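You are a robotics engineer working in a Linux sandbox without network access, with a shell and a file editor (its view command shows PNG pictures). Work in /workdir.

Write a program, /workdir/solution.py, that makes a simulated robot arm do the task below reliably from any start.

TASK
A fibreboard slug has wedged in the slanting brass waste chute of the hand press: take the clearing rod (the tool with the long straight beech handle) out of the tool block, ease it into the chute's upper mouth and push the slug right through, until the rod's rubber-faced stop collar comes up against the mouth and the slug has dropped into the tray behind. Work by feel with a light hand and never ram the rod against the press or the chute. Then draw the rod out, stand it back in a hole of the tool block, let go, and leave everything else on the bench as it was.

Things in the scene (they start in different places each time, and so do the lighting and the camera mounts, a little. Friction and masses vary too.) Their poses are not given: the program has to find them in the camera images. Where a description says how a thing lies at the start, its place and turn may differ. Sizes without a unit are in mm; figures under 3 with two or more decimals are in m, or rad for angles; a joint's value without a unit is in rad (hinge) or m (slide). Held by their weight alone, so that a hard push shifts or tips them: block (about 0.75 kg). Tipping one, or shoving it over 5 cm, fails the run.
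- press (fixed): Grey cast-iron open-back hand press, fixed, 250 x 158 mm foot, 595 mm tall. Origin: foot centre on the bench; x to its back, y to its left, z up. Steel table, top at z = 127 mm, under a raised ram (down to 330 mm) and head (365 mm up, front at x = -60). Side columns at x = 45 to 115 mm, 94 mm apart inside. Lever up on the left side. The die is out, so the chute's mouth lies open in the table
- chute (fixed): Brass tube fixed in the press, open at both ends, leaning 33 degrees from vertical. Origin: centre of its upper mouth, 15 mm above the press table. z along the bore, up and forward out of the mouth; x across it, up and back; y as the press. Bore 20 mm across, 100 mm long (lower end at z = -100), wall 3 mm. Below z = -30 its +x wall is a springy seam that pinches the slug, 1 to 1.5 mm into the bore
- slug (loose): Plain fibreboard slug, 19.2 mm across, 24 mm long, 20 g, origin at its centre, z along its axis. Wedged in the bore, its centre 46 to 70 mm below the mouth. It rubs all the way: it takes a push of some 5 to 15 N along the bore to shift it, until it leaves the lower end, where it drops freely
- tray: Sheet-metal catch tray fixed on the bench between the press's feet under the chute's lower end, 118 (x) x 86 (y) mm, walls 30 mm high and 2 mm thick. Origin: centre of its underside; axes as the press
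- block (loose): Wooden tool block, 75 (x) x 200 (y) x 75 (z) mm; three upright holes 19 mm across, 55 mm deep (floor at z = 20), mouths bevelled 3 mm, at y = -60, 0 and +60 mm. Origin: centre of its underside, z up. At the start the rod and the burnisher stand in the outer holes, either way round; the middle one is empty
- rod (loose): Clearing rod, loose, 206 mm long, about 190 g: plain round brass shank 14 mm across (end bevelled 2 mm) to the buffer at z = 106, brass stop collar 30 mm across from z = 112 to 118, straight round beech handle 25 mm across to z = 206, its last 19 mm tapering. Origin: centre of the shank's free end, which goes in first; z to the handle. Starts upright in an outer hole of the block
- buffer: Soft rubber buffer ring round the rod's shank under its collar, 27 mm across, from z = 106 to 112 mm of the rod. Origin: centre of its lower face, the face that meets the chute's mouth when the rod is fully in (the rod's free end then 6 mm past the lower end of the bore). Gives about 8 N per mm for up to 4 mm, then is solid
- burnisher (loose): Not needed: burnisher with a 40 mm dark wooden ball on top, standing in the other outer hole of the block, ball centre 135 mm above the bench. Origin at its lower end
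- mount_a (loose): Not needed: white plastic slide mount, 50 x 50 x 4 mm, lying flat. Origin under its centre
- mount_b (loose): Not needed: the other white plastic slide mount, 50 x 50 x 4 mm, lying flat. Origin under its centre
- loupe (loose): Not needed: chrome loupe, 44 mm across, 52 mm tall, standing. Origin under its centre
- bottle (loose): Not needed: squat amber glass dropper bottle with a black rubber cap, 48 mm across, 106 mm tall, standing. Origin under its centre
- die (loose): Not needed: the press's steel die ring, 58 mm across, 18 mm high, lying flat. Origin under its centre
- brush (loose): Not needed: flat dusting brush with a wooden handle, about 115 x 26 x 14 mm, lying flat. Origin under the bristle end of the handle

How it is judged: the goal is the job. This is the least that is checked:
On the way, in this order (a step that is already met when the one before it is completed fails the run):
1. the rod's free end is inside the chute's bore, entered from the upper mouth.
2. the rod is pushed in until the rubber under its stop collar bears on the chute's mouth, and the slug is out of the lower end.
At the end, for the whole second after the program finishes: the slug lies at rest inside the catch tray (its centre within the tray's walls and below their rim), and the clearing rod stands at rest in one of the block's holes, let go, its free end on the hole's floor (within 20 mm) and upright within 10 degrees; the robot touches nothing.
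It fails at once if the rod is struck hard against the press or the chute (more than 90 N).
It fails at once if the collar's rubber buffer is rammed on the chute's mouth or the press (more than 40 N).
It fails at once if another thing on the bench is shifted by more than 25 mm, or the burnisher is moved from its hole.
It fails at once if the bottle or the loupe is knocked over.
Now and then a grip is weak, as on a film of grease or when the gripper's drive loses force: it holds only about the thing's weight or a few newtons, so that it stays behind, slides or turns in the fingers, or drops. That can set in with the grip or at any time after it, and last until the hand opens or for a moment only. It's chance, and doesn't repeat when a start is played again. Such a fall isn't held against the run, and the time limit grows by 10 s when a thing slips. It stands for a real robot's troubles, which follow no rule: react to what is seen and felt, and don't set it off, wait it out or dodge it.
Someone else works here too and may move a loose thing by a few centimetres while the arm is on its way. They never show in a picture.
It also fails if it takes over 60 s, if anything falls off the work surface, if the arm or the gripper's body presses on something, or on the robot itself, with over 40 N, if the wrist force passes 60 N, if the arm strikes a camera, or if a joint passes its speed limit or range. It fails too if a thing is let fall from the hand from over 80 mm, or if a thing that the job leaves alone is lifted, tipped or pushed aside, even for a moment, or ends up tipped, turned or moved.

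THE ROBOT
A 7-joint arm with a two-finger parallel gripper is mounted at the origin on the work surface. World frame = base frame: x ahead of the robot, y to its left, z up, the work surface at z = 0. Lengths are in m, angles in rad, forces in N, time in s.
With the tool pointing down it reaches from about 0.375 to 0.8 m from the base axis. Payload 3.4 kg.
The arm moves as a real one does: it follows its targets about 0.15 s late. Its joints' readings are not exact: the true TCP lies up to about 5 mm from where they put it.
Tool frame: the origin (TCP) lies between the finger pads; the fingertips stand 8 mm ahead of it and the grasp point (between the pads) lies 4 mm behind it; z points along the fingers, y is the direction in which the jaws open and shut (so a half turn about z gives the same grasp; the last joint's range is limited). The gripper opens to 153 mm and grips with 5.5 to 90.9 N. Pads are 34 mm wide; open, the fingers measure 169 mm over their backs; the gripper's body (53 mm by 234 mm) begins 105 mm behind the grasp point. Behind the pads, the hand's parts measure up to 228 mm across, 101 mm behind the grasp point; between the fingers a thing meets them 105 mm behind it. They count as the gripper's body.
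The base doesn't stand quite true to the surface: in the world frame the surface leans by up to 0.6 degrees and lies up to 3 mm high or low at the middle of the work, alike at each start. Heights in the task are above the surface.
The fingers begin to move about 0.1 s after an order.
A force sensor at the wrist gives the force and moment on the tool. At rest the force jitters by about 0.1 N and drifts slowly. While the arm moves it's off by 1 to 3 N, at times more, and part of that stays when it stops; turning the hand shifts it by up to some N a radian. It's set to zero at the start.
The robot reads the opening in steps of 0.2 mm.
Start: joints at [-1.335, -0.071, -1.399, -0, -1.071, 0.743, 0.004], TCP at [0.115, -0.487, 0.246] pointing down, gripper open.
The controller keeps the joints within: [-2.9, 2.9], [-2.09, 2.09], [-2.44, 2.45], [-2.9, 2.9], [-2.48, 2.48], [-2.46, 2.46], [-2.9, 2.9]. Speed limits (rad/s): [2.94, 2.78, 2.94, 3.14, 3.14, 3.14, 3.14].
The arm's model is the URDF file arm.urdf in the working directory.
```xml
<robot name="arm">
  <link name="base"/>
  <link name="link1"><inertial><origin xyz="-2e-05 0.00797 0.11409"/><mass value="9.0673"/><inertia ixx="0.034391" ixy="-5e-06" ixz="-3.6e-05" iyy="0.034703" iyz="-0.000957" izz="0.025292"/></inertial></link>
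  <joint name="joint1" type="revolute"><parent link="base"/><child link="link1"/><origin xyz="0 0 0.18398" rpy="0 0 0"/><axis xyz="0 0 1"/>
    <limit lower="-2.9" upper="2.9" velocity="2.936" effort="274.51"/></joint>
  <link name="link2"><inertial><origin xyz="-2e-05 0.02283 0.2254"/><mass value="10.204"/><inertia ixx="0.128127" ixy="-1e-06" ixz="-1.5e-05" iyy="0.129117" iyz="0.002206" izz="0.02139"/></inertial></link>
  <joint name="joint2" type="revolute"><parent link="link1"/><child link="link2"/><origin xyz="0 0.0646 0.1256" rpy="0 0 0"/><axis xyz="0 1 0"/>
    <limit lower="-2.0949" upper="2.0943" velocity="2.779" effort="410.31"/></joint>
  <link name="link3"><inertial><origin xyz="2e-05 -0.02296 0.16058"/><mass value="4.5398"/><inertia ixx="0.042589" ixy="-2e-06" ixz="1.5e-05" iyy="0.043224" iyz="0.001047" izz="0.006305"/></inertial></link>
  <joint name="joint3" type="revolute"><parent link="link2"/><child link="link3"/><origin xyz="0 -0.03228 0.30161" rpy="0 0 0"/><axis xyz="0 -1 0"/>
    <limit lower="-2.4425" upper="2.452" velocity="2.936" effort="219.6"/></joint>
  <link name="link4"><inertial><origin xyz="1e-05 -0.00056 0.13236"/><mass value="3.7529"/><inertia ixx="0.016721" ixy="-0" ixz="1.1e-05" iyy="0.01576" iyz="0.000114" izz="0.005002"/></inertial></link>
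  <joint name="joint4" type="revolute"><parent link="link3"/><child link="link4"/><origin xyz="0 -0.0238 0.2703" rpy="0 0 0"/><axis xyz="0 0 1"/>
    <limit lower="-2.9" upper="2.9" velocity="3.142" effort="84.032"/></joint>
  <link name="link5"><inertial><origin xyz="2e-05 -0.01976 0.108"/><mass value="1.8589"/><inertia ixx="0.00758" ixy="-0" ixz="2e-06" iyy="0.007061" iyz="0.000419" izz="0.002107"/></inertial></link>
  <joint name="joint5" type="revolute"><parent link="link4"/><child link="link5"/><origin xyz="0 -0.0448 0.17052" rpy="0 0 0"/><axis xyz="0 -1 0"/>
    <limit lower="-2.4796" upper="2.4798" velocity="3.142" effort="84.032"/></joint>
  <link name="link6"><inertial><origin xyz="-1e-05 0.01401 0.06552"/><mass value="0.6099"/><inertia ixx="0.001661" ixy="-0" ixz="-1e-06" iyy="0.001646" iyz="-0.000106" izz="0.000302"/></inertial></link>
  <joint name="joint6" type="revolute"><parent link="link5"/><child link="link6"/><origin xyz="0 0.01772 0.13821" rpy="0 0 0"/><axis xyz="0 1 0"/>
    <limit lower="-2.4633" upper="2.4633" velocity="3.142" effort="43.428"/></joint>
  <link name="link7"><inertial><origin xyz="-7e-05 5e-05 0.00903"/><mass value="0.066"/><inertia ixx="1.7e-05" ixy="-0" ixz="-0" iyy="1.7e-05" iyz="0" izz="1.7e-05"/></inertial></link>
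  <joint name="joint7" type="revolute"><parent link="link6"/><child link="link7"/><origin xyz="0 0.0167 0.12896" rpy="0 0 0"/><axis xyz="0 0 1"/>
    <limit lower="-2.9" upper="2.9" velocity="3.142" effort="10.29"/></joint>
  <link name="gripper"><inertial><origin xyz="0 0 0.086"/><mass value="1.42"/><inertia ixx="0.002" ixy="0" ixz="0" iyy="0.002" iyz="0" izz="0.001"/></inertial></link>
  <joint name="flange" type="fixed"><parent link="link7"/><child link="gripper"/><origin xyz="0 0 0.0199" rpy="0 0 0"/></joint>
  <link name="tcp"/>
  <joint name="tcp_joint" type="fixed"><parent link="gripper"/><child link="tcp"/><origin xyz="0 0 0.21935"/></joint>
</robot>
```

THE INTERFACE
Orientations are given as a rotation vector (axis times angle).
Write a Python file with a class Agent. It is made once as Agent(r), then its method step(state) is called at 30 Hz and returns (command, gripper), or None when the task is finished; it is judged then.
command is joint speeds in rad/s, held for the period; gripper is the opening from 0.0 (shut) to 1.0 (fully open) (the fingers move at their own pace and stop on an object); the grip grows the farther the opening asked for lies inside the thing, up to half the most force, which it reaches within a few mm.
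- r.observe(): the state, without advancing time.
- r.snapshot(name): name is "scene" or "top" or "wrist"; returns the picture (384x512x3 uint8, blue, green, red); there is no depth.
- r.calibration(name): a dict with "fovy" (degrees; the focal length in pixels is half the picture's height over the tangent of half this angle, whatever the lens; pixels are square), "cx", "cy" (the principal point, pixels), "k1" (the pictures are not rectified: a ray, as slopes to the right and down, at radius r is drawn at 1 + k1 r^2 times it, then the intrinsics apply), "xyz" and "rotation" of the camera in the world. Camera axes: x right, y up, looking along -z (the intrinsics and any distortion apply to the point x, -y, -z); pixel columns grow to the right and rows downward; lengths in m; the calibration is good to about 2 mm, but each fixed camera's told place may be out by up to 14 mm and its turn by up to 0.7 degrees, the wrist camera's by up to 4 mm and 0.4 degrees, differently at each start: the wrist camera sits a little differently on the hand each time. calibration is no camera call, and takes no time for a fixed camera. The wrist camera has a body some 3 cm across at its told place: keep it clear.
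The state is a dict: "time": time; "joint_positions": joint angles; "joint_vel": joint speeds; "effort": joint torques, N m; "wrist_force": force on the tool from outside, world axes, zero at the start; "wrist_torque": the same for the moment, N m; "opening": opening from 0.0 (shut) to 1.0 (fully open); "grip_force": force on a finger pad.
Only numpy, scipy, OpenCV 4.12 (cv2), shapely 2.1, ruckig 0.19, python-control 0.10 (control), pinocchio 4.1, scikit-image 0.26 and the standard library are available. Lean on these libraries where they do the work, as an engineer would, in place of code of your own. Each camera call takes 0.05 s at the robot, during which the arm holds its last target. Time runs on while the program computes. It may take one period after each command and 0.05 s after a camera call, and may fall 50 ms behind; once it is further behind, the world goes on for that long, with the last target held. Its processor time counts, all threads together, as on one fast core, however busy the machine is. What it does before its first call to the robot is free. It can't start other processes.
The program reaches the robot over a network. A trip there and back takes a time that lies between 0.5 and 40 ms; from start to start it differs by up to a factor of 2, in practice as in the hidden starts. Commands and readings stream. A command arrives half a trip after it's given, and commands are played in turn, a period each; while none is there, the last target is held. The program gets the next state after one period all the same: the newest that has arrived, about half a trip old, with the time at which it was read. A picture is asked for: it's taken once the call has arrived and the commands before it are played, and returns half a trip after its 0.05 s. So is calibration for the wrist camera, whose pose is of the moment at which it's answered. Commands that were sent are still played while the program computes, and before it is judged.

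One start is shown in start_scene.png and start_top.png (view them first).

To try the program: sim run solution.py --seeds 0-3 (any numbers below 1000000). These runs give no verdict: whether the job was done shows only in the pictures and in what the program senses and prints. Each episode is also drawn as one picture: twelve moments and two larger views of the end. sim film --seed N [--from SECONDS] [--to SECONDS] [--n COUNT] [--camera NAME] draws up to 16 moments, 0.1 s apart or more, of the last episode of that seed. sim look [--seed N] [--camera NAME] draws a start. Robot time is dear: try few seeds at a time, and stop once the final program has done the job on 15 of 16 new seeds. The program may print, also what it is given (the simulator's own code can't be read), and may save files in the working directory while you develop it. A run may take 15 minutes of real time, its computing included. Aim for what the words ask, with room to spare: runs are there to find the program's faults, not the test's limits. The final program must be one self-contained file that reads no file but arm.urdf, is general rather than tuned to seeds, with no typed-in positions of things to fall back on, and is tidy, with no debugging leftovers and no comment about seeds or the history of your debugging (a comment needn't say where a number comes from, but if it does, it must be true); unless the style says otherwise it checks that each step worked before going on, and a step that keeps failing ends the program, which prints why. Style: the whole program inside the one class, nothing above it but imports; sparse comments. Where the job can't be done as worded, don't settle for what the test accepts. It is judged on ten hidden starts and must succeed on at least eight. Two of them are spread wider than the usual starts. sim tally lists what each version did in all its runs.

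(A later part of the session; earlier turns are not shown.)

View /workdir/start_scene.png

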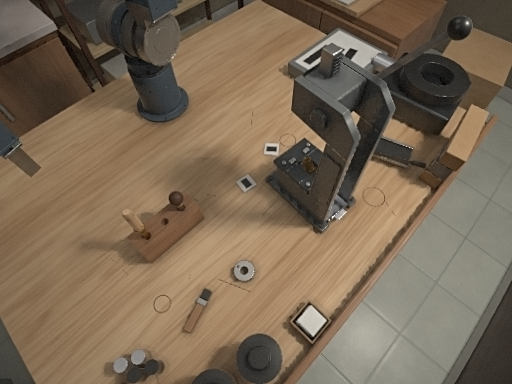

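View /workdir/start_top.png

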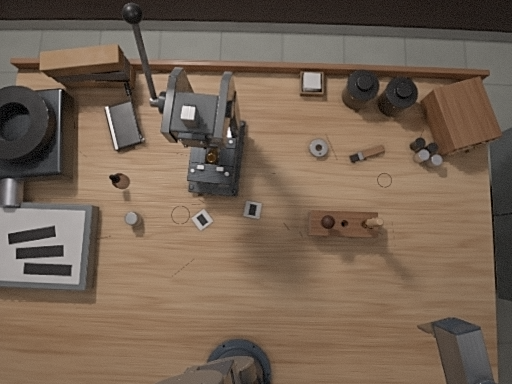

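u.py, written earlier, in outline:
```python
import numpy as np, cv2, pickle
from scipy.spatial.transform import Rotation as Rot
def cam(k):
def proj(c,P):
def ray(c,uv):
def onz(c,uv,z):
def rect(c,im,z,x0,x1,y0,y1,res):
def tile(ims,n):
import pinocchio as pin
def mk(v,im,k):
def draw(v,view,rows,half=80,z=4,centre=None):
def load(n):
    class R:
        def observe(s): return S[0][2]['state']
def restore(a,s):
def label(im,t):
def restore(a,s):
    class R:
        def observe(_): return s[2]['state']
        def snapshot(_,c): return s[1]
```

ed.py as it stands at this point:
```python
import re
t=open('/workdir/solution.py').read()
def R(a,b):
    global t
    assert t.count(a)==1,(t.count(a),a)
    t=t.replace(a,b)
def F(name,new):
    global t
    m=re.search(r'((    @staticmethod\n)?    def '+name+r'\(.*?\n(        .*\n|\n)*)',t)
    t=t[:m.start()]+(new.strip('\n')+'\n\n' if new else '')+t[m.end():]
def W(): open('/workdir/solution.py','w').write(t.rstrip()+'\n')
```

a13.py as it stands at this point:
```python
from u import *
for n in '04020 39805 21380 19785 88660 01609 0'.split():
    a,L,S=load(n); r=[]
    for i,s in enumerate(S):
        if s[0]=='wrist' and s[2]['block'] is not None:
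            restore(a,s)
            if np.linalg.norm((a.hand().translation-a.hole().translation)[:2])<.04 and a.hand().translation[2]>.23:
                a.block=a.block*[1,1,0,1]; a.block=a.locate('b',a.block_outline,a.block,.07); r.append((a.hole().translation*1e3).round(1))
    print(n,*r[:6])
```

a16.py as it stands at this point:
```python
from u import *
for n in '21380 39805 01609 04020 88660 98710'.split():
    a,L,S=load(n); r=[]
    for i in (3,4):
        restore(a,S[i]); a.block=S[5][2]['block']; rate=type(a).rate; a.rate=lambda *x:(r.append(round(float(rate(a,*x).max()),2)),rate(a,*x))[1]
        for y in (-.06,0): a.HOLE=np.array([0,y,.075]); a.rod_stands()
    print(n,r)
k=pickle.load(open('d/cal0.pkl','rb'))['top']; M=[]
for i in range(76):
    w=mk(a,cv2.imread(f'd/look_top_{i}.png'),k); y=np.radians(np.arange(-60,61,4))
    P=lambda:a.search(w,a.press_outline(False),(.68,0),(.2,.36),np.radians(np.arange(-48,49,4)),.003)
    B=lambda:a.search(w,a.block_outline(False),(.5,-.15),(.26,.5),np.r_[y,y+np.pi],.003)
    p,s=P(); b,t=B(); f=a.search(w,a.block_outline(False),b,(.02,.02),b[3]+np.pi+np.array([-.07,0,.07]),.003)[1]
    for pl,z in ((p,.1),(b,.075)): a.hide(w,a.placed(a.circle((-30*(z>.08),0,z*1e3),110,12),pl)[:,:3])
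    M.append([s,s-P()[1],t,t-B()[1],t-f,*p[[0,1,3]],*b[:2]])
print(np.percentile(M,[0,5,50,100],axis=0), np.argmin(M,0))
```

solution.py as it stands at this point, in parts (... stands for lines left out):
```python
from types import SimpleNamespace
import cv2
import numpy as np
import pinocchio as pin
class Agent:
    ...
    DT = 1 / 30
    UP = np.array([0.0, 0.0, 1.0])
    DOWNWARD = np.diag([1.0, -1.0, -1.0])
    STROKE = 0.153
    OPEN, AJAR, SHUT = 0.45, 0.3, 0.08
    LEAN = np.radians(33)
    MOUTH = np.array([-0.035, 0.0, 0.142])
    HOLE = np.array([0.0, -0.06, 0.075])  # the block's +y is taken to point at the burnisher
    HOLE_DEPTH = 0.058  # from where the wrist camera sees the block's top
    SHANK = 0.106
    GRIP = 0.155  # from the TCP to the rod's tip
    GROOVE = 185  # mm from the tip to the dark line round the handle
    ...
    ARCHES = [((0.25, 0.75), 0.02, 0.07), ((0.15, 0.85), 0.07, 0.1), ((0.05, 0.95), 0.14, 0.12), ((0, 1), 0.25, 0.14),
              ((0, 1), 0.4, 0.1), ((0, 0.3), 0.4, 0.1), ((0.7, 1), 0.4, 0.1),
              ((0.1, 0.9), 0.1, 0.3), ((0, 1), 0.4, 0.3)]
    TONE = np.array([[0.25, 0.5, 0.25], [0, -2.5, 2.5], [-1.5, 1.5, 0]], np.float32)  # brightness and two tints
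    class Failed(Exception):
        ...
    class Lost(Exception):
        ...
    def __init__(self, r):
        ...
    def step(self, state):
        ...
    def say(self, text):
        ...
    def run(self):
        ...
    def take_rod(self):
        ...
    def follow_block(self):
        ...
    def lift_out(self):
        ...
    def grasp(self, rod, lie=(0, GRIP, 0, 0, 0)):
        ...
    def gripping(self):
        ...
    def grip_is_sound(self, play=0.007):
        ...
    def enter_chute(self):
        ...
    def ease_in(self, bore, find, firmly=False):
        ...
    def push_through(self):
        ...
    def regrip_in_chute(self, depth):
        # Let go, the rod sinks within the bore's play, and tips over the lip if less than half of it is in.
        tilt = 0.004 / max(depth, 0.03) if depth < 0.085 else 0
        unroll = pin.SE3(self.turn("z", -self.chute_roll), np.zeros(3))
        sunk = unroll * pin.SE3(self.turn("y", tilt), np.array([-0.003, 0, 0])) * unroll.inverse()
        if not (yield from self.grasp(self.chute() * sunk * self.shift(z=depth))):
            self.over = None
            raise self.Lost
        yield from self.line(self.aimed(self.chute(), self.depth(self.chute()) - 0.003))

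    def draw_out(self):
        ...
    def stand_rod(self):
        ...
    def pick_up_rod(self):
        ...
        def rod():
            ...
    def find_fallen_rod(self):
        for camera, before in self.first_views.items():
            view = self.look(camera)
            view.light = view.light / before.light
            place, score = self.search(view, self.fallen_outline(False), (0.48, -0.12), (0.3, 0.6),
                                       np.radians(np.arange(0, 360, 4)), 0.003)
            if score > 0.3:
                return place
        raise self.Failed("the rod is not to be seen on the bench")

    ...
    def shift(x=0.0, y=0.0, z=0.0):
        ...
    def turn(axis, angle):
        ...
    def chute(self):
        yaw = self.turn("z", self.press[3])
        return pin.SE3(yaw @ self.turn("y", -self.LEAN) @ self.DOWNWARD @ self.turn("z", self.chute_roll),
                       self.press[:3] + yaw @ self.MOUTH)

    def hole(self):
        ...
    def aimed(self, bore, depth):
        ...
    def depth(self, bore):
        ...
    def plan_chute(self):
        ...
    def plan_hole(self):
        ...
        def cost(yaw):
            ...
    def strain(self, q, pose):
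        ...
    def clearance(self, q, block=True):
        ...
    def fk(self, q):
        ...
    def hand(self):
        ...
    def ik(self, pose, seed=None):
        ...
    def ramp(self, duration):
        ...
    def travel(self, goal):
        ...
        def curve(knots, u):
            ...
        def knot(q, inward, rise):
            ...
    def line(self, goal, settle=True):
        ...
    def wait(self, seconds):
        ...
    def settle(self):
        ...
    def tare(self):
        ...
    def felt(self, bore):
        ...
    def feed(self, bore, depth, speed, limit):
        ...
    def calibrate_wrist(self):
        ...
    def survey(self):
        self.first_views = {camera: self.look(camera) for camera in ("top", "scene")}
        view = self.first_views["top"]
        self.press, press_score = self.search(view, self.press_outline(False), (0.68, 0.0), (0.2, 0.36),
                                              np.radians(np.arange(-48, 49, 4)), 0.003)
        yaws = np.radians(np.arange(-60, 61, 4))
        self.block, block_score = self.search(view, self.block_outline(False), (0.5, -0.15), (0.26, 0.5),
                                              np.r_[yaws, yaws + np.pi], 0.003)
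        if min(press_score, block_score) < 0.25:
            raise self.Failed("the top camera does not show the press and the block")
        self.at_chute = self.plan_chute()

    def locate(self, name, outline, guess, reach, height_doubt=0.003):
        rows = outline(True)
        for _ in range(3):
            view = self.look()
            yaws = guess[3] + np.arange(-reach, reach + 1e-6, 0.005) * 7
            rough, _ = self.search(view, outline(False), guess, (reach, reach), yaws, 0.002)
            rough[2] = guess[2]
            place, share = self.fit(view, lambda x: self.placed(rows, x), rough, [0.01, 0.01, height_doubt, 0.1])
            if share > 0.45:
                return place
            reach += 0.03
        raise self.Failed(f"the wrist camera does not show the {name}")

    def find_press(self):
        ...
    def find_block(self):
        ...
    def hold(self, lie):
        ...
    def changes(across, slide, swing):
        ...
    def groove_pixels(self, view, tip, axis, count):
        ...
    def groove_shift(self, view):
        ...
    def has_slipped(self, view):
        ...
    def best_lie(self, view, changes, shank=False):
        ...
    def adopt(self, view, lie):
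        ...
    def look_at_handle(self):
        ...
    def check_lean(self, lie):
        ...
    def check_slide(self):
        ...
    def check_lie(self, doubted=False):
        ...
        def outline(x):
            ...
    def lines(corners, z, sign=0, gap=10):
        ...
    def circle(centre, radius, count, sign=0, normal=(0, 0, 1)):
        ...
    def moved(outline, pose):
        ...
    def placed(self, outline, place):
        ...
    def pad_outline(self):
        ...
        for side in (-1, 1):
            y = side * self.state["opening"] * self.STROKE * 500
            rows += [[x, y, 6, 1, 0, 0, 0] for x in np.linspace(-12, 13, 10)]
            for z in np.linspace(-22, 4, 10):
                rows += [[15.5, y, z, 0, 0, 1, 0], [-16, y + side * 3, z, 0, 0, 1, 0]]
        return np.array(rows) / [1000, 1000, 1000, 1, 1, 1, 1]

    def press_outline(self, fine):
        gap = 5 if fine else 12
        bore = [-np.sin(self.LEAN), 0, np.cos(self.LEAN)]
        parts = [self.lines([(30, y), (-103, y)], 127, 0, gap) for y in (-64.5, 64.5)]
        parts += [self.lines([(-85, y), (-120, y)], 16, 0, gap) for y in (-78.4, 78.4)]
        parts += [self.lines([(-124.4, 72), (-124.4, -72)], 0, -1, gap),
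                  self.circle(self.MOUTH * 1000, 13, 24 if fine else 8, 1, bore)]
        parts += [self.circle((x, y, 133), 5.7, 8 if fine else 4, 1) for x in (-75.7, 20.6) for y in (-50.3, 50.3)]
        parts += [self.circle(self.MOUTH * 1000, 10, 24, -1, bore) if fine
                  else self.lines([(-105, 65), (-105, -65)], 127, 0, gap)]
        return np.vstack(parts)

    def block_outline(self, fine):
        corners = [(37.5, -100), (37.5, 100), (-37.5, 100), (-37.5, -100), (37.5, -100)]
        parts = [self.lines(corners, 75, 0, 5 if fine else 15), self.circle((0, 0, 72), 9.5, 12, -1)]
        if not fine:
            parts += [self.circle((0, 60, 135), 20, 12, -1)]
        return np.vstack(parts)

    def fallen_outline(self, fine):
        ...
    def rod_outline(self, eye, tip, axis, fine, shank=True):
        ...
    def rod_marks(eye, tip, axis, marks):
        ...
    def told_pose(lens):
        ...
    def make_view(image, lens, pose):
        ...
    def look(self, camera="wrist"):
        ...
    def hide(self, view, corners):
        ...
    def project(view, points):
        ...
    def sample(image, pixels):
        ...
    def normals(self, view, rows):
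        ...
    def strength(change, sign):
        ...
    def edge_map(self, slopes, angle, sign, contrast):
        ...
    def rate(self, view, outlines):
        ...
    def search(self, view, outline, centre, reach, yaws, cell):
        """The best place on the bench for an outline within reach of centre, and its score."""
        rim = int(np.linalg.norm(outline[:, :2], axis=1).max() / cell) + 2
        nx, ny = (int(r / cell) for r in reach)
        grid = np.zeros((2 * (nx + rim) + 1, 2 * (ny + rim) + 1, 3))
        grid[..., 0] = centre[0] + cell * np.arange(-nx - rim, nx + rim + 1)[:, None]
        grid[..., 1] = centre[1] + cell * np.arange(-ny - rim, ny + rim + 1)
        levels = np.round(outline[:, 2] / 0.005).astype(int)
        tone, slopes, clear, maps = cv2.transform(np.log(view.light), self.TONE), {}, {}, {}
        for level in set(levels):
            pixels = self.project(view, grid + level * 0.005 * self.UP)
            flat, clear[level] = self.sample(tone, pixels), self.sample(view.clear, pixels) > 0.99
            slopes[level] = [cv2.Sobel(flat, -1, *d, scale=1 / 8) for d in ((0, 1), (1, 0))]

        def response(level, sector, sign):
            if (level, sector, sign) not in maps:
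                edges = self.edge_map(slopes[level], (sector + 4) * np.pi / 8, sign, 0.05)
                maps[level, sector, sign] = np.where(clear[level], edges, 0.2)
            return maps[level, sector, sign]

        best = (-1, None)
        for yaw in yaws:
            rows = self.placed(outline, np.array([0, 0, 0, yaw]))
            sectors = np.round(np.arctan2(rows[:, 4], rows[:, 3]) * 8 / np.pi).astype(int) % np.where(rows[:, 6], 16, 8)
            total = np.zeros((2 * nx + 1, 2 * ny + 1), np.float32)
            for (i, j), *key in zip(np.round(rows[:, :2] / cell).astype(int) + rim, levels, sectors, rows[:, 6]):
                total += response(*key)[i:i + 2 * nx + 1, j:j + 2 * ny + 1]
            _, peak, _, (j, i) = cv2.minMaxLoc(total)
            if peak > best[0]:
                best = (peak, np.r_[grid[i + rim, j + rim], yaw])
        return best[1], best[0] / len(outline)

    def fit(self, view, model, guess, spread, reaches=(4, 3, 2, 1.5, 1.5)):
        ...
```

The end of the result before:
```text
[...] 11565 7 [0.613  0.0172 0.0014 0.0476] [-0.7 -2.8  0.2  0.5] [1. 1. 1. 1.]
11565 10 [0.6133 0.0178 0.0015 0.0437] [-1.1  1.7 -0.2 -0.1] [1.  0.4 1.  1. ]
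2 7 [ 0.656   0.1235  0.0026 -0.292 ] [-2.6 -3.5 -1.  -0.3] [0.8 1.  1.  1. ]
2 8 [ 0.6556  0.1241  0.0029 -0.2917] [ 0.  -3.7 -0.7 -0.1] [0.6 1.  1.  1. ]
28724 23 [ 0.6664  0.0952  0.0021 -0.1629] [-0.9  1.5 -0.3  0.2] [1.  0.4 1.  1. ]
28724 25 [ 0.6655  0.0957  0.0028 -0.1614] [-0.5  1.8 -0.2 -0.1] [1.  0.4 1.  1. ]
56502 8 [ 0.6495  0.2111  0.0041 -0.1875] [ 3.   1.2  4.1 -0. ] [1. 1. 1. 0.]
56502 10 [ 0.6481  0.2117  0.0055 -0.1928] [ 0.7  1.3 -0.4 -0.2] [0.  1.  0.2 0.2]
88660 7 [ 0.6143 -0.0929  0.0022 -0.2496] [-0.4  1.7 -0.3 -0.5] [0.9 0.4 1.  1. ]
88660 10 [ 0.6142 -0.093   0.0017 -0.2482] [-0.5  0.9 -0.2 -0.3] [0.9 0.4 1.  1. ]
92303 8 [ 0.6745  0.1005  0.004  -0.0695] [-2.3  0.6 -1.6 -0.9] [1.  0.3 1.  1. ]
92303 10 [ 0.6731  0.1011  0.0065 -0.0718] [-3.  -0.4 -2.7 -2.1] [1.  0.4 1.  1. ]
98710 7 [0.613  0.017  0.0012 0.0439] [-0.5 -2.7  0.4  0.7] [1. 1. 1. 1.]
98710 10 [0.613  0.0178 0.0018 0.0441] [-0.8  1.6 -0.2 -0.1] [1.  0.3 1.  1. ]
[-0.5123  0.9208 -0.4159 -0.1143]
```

```bash
cd /workdir; cat > a19.py <<'E'
from u import *
a,L,S=load('56502'); V=pickle.load(open('d/V.pkl','rb')); rng=np.random.default_rng(0); R=[]
F=np.vstack([a.circle((-75.7,y,133),5.7,12,1) for y in (-50.3,50.3)])
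for n,i,v,g in V:
    a.look=lambda:v; P=[]
    for k in range(6):
        a.press=g+rng.normal(size=4)*[.004,.004,.002,.03]; a.find_press(); P.append(a.project(v,a.chute().translation) if hasattr(a,'chute_roll') else setattr(a,'chute_roll',0) or a.project(v,a.chute().translation))
    p=a.press; o=a.press_outline(True); print(n,i,p,np.ptp(P,axis=0).round(1),round(a.fit(v,lambda x:a.placed(F+np.r_[x,[0]*6],p),[0.],[.005],(3,2,1.5))[0][0]*1e3,1),round(a.fit(v,lambda x:a.placed(o,x),p,[.01,.01,.003,.1])[1],2))
E
python a19.py; python - <<'E'
from ed import *
F('press_outline','''
    def press_outline(self, fine):
        gap = 5 if fine else 10
        bore = [-np.sin(self.LEAN), 0, np.cos(self.LEAN)]
        parts = [self.lines([(30, 64.5), (-104.5, 64.5), (-104.5, -64.5), (30, -64.5)], 127, 0, gap),
                 self.lines([(-124.4, 72), (-124.4, -72)], 0, -1, 10),
                 self.circle(self.MOUTH * 1000, 13, 24 if fine else 8, 1, bore)]
        parts += [self.lines([(-85, y), (-120, y)], 16, 0, gap) for y in (-78.4, 78.4)]
        parts += [self.circle((x, y, 133), 5.7, 12 if fine else 6, 1) for x in (-75.7, 20.6) for y in (-50.3, 50.3)]
        for y in (-29, 29):
            parts += [self.lines([(x, y + 8), (x, y - 8)], 137, sign, gap / 2) for x, sign in ((-71.3, 1), (-59.1, -1))]
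        if fine:
            parts += [self.circle(self.MOUTH * 1000, 10, 24, -1, bore)]
        return np.vstack(parts)
''')
R("            rough[2] = guess[2]\n","")
R("(0.68, 0.0), (0.2","(0.68, 0, 0), (0.2"); R("(0.5, -0.15), ","(0.5, -0.15, 0), "); R("(0.48, -0.12), ","(0.48, -0.12, 0), ")
R("grid = np.zeros((2 * (nx + rim) + 1, 2 * (ny + rim) + 1, 3))","grid = np.full((2 * (nx + rim) + 1, 2 * (ny + rim) + 1, 3), centre[:3], float)")
R("grid[..., 0] = centre[0] + cell","grid[..., 0] += cell"); R("grid[..., 1] = centre[1] + cell","grid[..., 1] += cell")
R("outline[:, 2] / 0.005","outline[:, 2] / cell"); R("level * 0.005 *","level * cell *")
W()
E
echo; python a19.py; sed -i '2,7d; s/(.68,0)/(.68,0,0)/; s/(.5,-.15)/(.5,-.15,0)/; 1a a,L,S=load("56502")' a16.py; python a16.py; python a13.py
```

```text
0 7 [0.6544 0.1644 0.0006 0.2666] [0.1 0.2] -0.8 0.92
0 8 [0.6529 0.1645 0.0021 0.2697] [0.1 0.2] -0.9 0.94
01609 7 [ 0.6361  0.1118  0.0034 -0.2106] [0.  0.2] -0.7 0.95
01609 9 [ 0.6358  0.1122  0.0038 -0.2108] [0.  0.1] -1.0 0.92
04020 7 [0.6985 0.0632 0.003  0.1655] [0.1 0.1] -0.4 0.71
04020 25 [0.6981 0.0631 0.0027 0.1658] [0.1 0.1] -0.4 0.94
1 7 [ 0.6135 -0.0925  0.0027 -0.2479] [0.  0.1] -0.4 0.91
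1 8 [ 0.6147 -0.0931  0.0011 -0.2477] [0.  0.1] -0.8 0.91
11565 7 [0.6131 0.0172 0.0014 0.0466] [0.1 0.1] -0.1 0.77
11565 10 [ 0.6096  0.0175 -0.      0.0434] [1.  2.5] 3.5 0.63
2 7 [ 0.6562  0.1234  0.0022 -0.2922] [0.  0.1] -0.9 0.96
2 8 [ 0.6557  0.1241  0.0026 -0.2918] [0.1 0.4] -0.6 0.94
28724 23 [ 0.6664  0.0952  0.002  -0.1628] [0.  0.2] -0.7 0.91
28724 25 [ 0.6654  0.0957  0.0029 -0.1617] [0.  0.1] -0.4 0.83
56502 8 [ 0.6538  0.2102  0.0042 -0.1872] [0.2 2.3] -0.4 0.77
56502 10 [ 0.6482  0.2117  0.0053 -0.1919] [0.1 2.3] 3.5 0.78
88660 7 [ 0.6145 -0.093   0.0017 -0.2498] [0.1 0.1] -0.7 0.93
88660 10 [ 0.614  -0.0929  0.002  -0.2481] [0.  0.1] -0.4 0.91
92303 8 [ 0.6746  0.1004  0.0037 -0.0694] [0.1 0.2] -1.6 0.82
92303 10 [ 0.6751  0.0997  0.0014 -0.0727] [0.8 1.4] -0.7 0.82
98710 7 [0.6135 0.0169 0.0006 0.0443] [0.2 0.1] -0.0 0.76
98710 10 [0.6126 0.0178 0.0023 0.0436] [0.  0.1] -0.6 0.83

0 7 [0.654  0.1642 0.0011 0.265 ] [0.1 0.1] -0.7 0.87
0 8 [0.6525 0.1643 0.0021 0.2685] [0.1 0. ] -0.6 0.87
01609 7 [ 0.6351  0.112   0.0041 -0.2115] [0.  0.6] -0.3 0.8
01609 9 [ 0.6349  0.1125  0.0044 -0.2102] [0.  0.4] -0.6 0.85
04020 7 [0.6981 0.0631 0.0032 0.1669] [0.  0.1] -0.2 0.7
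04020 25 [0.6979 0.0632 0.0027 0.1665] [0.1 0.1] -0.4 0.9
1 7 [ 0.614  -0.0927  0.0024 -0.2488] [0. 0.] -0.7 0.96
1 8 [ 0.6144 -0.093   0.0012 -0.2481] [0.  0.1] -0.6 0.93
11565 7 [0.6133 0.0173 0.0013 0.048 ] [0.1 0. ] -0.2 0.86
11565 10 [0.6136 0.0179 0.0008 0.0486] [0.  0.1] -0.5 0.94
2 7 [ 0.6556  0.1236  0.0025 -0.2908] [0. 0.] -0.5 0.86
2 8 [ 0.6555  0.124   0.0026 -0.2945] [0.1 0.1] -0.4 0.9
28724 23 [ 0.666   0.0953  0.0024 -0.1643] [0.  0.1] -0.4 0.96
28724 25 [ 0.6654  0.0956  0.003  -0.1631] [0.  0.1] -0.4 0.86
56502 8 [ 0.6532  0.2102  0.0047 -0.1892] [0.  0.1] -0.2 0.9
56502 10 [ 0.6528  0.2109  0.0055 -0.1888] [0.  0.1] 0.1 0.86
88660 7 [ 0.6146 -0.0929  0.0016 -0.2486] [0.  0.1] -0.8 0.94
88660 10 [ 0.6137 -0.0928  0.0022 -0.2472] [0. 0.] -0.5 0.93
92303 8 [ 0.6713  0.1007  0.0065 -0.0734] [0. 0.] -0.2 0.89
92303 10 [ 0.671   0.1013  0.0062 -0.0716] [0.  0.1] -0.0 0.87
98710 7 [0.6138 0.0171 0.0006 0.0477] [0.1 0.1] -0.3 0.86
98710 10 [0.6123 0.0179 0.0025 0.0469] [0.  0.1] -0.4 0.93
[[ 0.4345  0.1587  0.4277  0.1378  0.0239  0.596  -0.111  -0.3491  0.353  -0.438 ]
 [ 0.4572  0.1858  0.4805  0.1582  0.0396  0.6162 -0.0548 -0.2793  0.3845 -0.408 ]
 [ 0.5235  0.2438  0.561   0.2466  0.0722  0.6845  0.057  -0.0698  0.476  -0.2955]
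 [ 0.6351  0.3431  0.673   0.3641  0.1197  0.752   0.219   0.2793  0.617  -0.138 ]] [10 10 71 20  1 29 27 58 52 11]
04020 [ 505.6 -184.4   78.3] [ 505.5 -184.3   78. ] [ 503.3 -184.6   76. ] [ 503.3 -184.6   75.9] [ 503.3 -184.6   75.8] [ 503.1 -184.6   76.4]
39805 [ 365.5 -292.3   75.6] [ 365.7 -292.3   75.7]
21380 [ 474.9 -207.1   75.6] [ 474.8 -207.1   76.4]
19785 [ 444.3 -486.7   75.3] [ 444.5 -486.5   75.6]
88660 [ 402.7 -287.    75. ] [ 403.3 -286.9   75.2] [ 402.8 -287.1   75.5] [ 403.3 -286.8   75.4] [ 403.  -286.9   75.3]
01609 [ 539.4 -307.3   75.5] [ 539.3 -307.2   75.2] [ 538.6 -307.8   75. ] [ 538.6 -307.4   74.9] [ 538.4 -307.6   75.3]
0 [ 427.5 -316.3   76.1] [ 427.7 -316.2   75.7] [ 427.3 -316.3   75.6] [ 427.5 -316.4   75.2] [ 427.2 -316.1   75.7] [ 427.5 -316.2   75. ]
```

```bash
cd /workdir; awk 'length>120' solution.py; sim run solution.py --seeds 2000-2007 | grep -v drawn; sim run solution.py --seeds 2008-2015 | grep -v drawn
```

```text
seed 2000: ran (33.62 s, 0.54 s of it while the program computed)
  peaks (forces smoothed over 0.04 s; joint_speed as a share of its limit): {'wrist_N': 15.03, 'joint_speed': 0.71}
  printed:
     19.3 s  collar on the mouth at 108.2 mm with 14 N
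     30.4 s  rod on the hole's floor at 57.0 mm
     32.3 s  done
seed 2001: ran (34.36 s, 0.52 s of it while the program computed)
  peaks (forces smoothed over 0.04 s; joint_speed as a share of its limit): {'wrist_N': 14.44, 'joint_speed': 0.76}
  printed:
     20.4 s  collar on the mouth at 110.2 mm with 14 N
     31.1 s  rod on the hole's floor at 56.9 mm
     33.1 s  done
seed 2002: ran (34.04 s, 0.58 s of it while the program computed)
  peaks (forces smoothed over 0.04 s; joint_speed as a share of its limit): {'wrist_N': 14.87, 'joint_speed': 0.74}
  printed:
     19.5 s  collar on the mouth at 107.9 mm with 14 N
     30.8 s  rod on the hole's floor at 57.2 mm
     32.7 s  done
seed 2003: ran (34.38 s, 0.55 s of it while the program computed)
  peaks (forces smoothed over 0.04 s; joint_speed as a share of its limit): {'wrist_N': 15.77, 'joint_speed': 0.75}
  printed:
     20.3 s  collar on the mouth at 110.0 mm with 15 N
     31.1 s  rod on the hole's floor at 56.9 mm
     33.1 s  done
seed 2004: ran (34.62 s, 0.73 s of it while the program computed)
  peaks (forces smoothed over 0.04 s; joint_speed as a share of its limit): {'wrist_N': 14.67, 'joint_speed': 0.74}
  printed:
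     20.8 s  collar on the mouth at 109.1 mm with 14 N
     31.4 s  rod on the hole's floor at 57.5 mm
     33.3 s  done
seed 2005: ran (31.97 s, 0.57 s of it while the program computed)
  peaks (forces smoothed over 0.04 s; joint_speed as a share of its limit): {'wrist_N': 15.21, 'joint_speed': 0.66}
  printed:
     18.7 s  collar on the mouth at 109.0 mm with 15 N
     28.7 s  rod on the hole's floor at 57.2 mm
     30.7 s  done
seed 2006: ran (33.53 s, 0.51 s of it while the program computed)
  peaks (forces smoothed over 0.04 s; joint_speed as a share of its limit): {'wrist_N': 13.8, 'joint_speed': 0.74}
  printed:
     19.5 s  collar on the mouth at 106.8 mm with 14 N
     30.3 s  rod on the hole's floor at 57.1 mm
     32.2 s  done
seed 2007: ran (36.5 s, 0.57 s of it while the program computed)
  peaks (forces smoothed over 0.04 s; joint_speed as a share of its limit): {'wrist_N': 15.57, 'joint_speed': 0.76}
  printed:
     20.9 s  collar on the mouth at 108.7 mm with 15 N
     33.3 s  rod on the hole's floor at 57.0 mm
     35.2 s  done
8 run
seed 2008: ran (35.65 s, 0.3 s of it while the program computed)
  peaks (forces smoothed over 0.04 s; joint_speed as a share of its limit): {'wrist_N': 15.01, 'joint_speed': 0.75}
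  printed:
     21.2 s  collar on the mouth at 112.1 mm with 14 N
     32.4 s  rod on the hole's floor at 51.7 mm
     34.4 s  done
seed 2009: ran (31.84 s, 0.46 s of it while the program computed)
  peaks (forces smoothed over 0.04 s; joint_speed as a share of its limit): {'wrist_N': 13.64, 'joint_speed': 0.74}
  printed:
     18.1 s  collar on the mouth at 104.1 mm with 13 N
     28.6 s  rod on the hole's floor at 57.0 mm
     30.5 s  done
seed 2010: ran (38.28 s, 0.56 s of it while the program computed)
  peaks (forces smoothed over 0.04 s; joint_speed as a share of its limit): {'wrist_N': 14.43, 'joint_speed': 0.76}
  printed:
     21.8 s  collar on the mouth at 108.6 mm with 14 N
     35.0 s  rod on the hole's floor at 57.0 mm
     37.0 s  done
seed 2011: ran (33.96 s, 0.34 s of it while the program computed)
  peaks (forces smoothed over 0.04 s; joint_speed as a share of its limit): {'wrist_N': 14.61, 'joint_speed': 0.74}
  printed:
     19.8 s  collar on the mouth at 108.0 mm with 14 N
     30.7 s  rod on the hole's floor at 56.9 mm
     32.7 s  done
seed 2012: ran (36.08 s, 0.42 s of it while the program computed)
  peaks (forces smoothed over 0.04 s; joint_speed as a share of its limit): {'wrist_N': 13.78, 'joint_speed': 0.76}
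  printed:
     20.4 s  collar on the mouth at 107.5 mm with 13 N
     32.8 s  rod on the hole's floor at 57.0 mm
     34.8 s  done
seed 2013: ran (35.62 s, 0.57 s of it while the program computed)
  peaks (forces smoothed over 0.04 s; joint_speed as a share of its limit): {'wrist_N': 13.49, 'joint_speed': 0.75}
  printed:
     20.7 s  collar on the mouth at 109.1 mm with 13 N
     32.4 s  rod on the hole's floor at 56.9 mm
     34.3 s  done
seed 2014: ran (33.99 s, 0.72 s of it while the program computed)
  peaks (forces smoothed over 0.04 s; joint_speed as a share of its limit): {'wrist_N': 15.84, 'joint_speed': 0.75}
  printed:
     19.6 s  collar on the mouth at 109.2 mm with 15 N
     30.8 s  rod on the hole's floor at 56.8 mm
     32.7 s  done
seed 2015: ran (34.75 s, 0.59 s of it while the program computed)
  peaks (forces smoothed over 0.04 s; joint_speed as a share of its limit): {'wrist_N': 14.54, 'joint_speed': 0.75}
  printed:
     20.3 s  collar on the mouth at 109.5 mm with 14 N
     31.5 s  rod on the hole's floor at 56.9 mm
     33.5 s  done
8 run
```

```bash
cd /workdir && ls pics | grep _20[01][0-9] ; sim tally | tail -15; python3 -c "
import cv2,glob
for f in sorted(glob.glob('pics/film_*_20[01][0-9].png'))[:2]: print(f,cv2.imread(f).shape)"; head -30 solution.py
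```

```text
film_63_2000.png
film_63_2001.png
film_63_2002.png
film_63_2003.png
film_63_2004.png
film_63_2005.png
film_63_2006.png
film_63_2007.png
film_71_2008.png
film_71_2009.png
film_71_2010.png
film_71_2011.png
film_71_2012.png
film_71_2013.png
film_71_2014.png
film_71_2015.png
versions 1-6: 8 runs
version 7, dev.py: 4 runs, on seeds 2-5; peak wrist force 25 N, highest fall 18 mm, largest shift of a thing to be left alone 0 mm
version 8, dev.py: 4 runs, on seeds 2-3,6-7; peak wrist force 15 N, highest fall 22 mm, largest shift of a thing to be left alone 0 mm
version 9, dev.py: 6 runs, on seeds 6-11; peak wrist force 16 N, highest fall 21 mm, largest shift of a thing to be left alone 1 mm
version 10, dev.py: 6 runs, on seeds 6-11; peak wrist force 16 N, highest fall 100 mm, largest shift of a thing to be left alone 0 mm
version 11, dev.py: 4 runs, on seeds 6-7,9,11; peak wrist force 26 N, highest fall 111 mm, largest shift of a thing to be left alone 0 mm
version 12, dev.py: 6 runs, on seeds 6-11; peak wrist force 20 N, highest fall 172 mm, largest shift of a thing to be left alone 74 mm
version 13, dev.py: 3 runs, on seeds 6,9,11; peak wrist force 15 N, highest fall 211 mm, largest shift of a thing to be left alone 0 mm
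version 14, dev.py: 3 runs, on seeds 7-8,11; peak wrist force 6 N, highest fall 129 mm, largest shift of a thing to be left alone 2 mm
version 15, dev.py: 1 runs, on seeds 7; peak wrist force 14 N, highest fall 166 mm, largest shift of a thing to be left alone 0 mm
version 16, solution.py: 8 runs, on seeds 1000-1007; peak wrist force 16 N, highest fall 19 mm, largest shift of a thing to be left alone 0 mm
version 17, dev.py: 2 runs, on seeds 1002,1007; peak wrist force 14 N, highest fall 16 mm, largest shift of a thing to be left alone 0 mm
version 18, solution.py as it stands: 16 runs, on seeds 2000-2015; peak wrist force 16 N, highest fall 24 mm, largest shift of a thing to be left alone 0 mm
pics/film_63_2000.png (1125, 1200, 3)
pics/film_63_2001.png (1125, 1200, 3)
from types import SimpleNamespace

import cv2
import numpy as np
import pinocchio as pin


class Agent:
    """Clears the press's chute with the rod and stands the rod back in its block.

    A place is (x, y, z, yaw). The frames of the rod (at its tip) and of the bores (at their mouths) have z
    pointing the way the rod goes in. Methods that move the arm are generators of joint targets.
    """

    DT = 1 / 30
    UP = np.array([0.0, 0.0, 1.0])
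    DOWNWARD = np.diag([1.0, -1.0, -1.0])
    STROKE = 0.153
    OPEN, AJAR, SHUT = 0.45, 0.3, 0.08
    LEAN = np.radians(33)
    MOUTH = np.array([-0.035, 0.0, 0.142])
    HOLE = np.array([0.0, -0.06, 0.075])  # the block's +y is taken to point at the burnisher
    HOLE_DEPTH = 0.058  # from where the wrist camera sees the block's top
    SHANK = 0.106
    GRIP = 0.155  # from the TCP to the rod's tip
    GROOVE = 185  # mm from the tip to the dark line round the handle
    # Routes, most direct first: how far along the way their two knots lie, and how far inwards and up.
    ARCHES = [((0.25, 0.75), 0.02, 0.07), ((0.15, 0.85), 0.07, 0.1), ((0.05, 0.95), 0.14, 0.12), ((0, 1), 0.25, 0.14),
              ((0, 1), 0.4, 0.1), ((0, 0.3), 0.4, 0.1), ((0.7, 1), 0.4, 0.1),
              ((0.1, 0.9), 0.1, 0.3), ((0, 1), 0.4, 0.3)]
```

```bash
cd /workdir && python3 -c "
import cv2,glob,numpy as np
fs=sorted(glob.glob('pics/film_*_20[01][0-9].png'))
for k in range(2):
    im=[cv2.resize(cv2.imread(f)[-450:],(900,338),interpolation=cv2.INTER_AREA) for f in fs[8*k:8*k+8]]
    cv2.imwrite(f'end{k}.png',np.vstack([np.hstack(im[i:i+2]) for i in range(0,8,2)]))
"; sim tally | head
```

View /workdir/end0.png

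View /workdir/end1.png

```text
versions 1-6: 8 runs
version 7, dev.py: 4 runs, on seeds 2-5; peak wrist force 25 N, highest fall 18 mm, largest shift of a thing to be left alone 0 mm
version 8, dev.py: 4 runs, on seeds 2-3,6-7; peak wrist force 15 N, highest fall 22 mm, largest shift of a thing to be left alone 0 mm
version 9, dev.py: 6 runs, on seeds 6-11; peak wrist force 16 N, highest fall 21 mm, largest shift of a thing to be left alone 1 mm
version 10, dev.py: 6 runs, on seeds 6-11; peak wrist force 16 N, highest fall 100 mm, largest shift of a thing to be left alone 0 mm
version 11, dev.py: 4 runs, on seeds 6-7,9,11; peak wrist force 26 N, highest fall 111 mm, largest shift of a thing to be left alone 0 mm
version 12, dev.py: 6 runs, on seeds 6-11; peak wrist force 20 N, highest fall 172 mm, largest shift of a thing to be left alone 74 mm
version 13, dev.py: 3 runs, on seeds 6,9,11; peak wrist force 15 N, highest fall 211 mm, largest shift of a thing to be left alone 0 mm
version 14, dev.py: 3 runs, on seeds 7-8,11; peak wrist force 6 N, highest fall 129 mm, largest shift of a thing to be left alone 2 mm
version 15, dev.py: 1 runs, on seeds 7; peak wrist force 14 N, highest fall 166 mm, largest shift of a thing to be left alone 0 mm
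```

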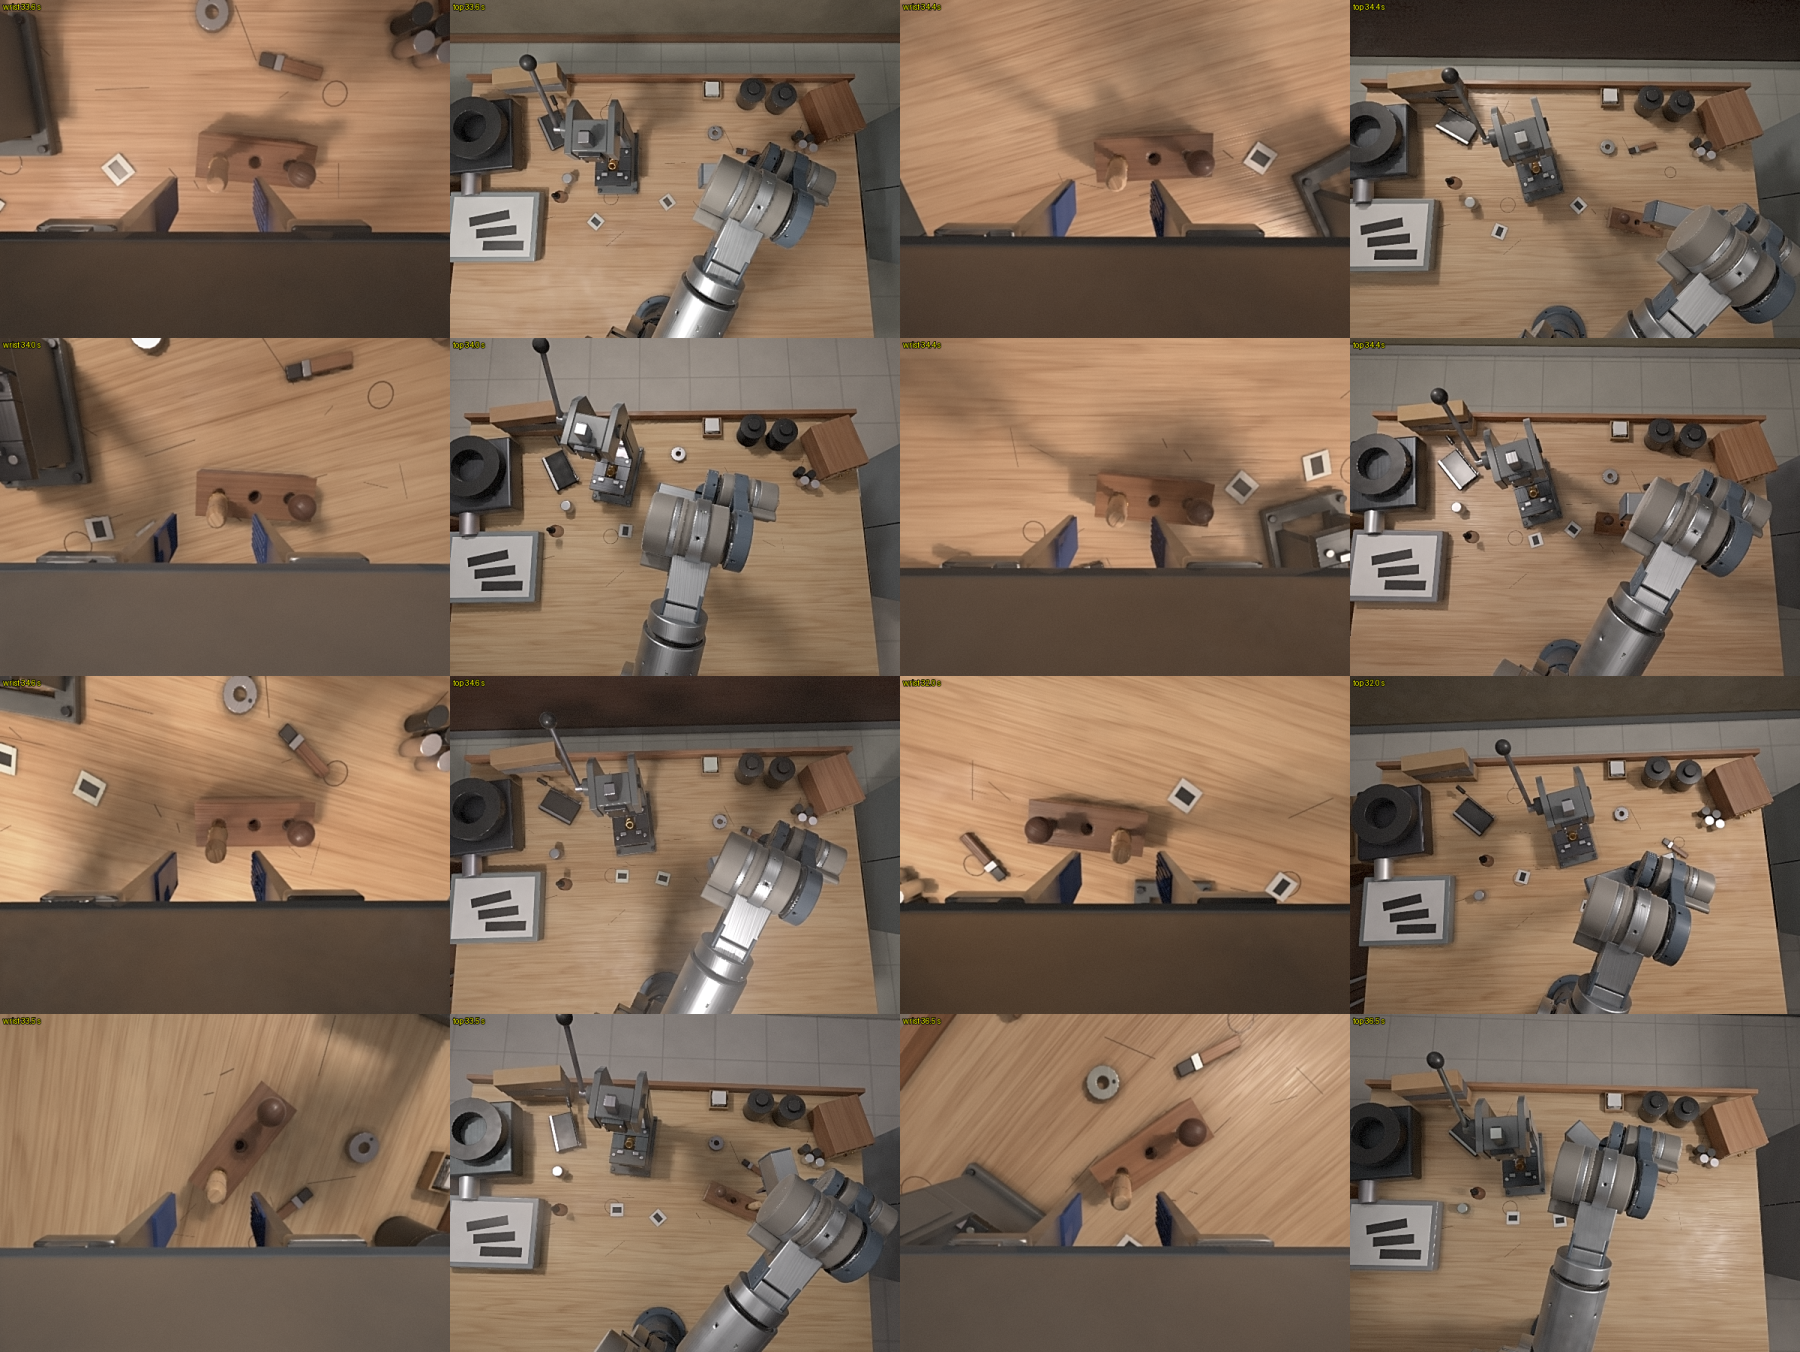

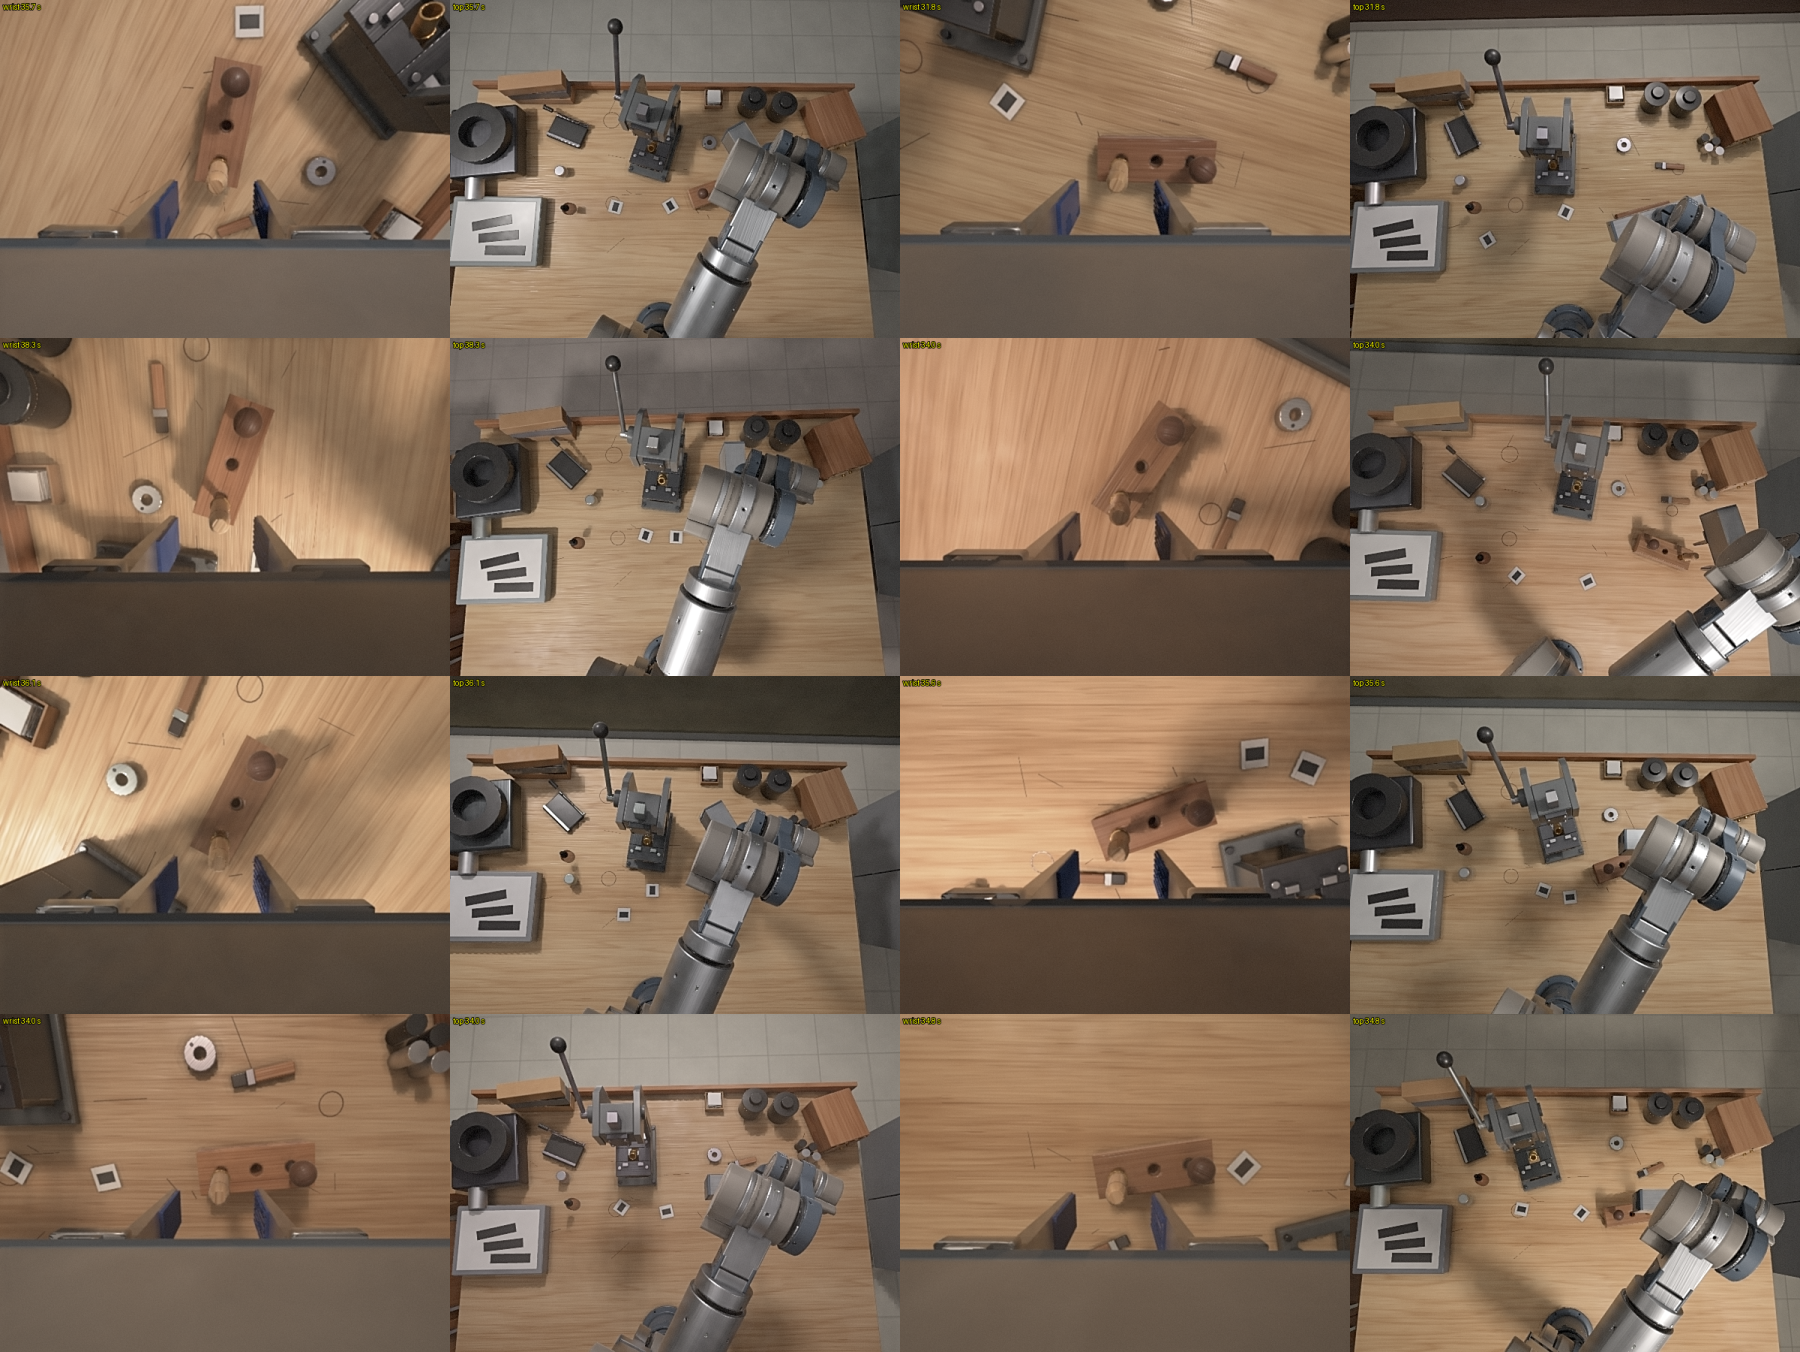

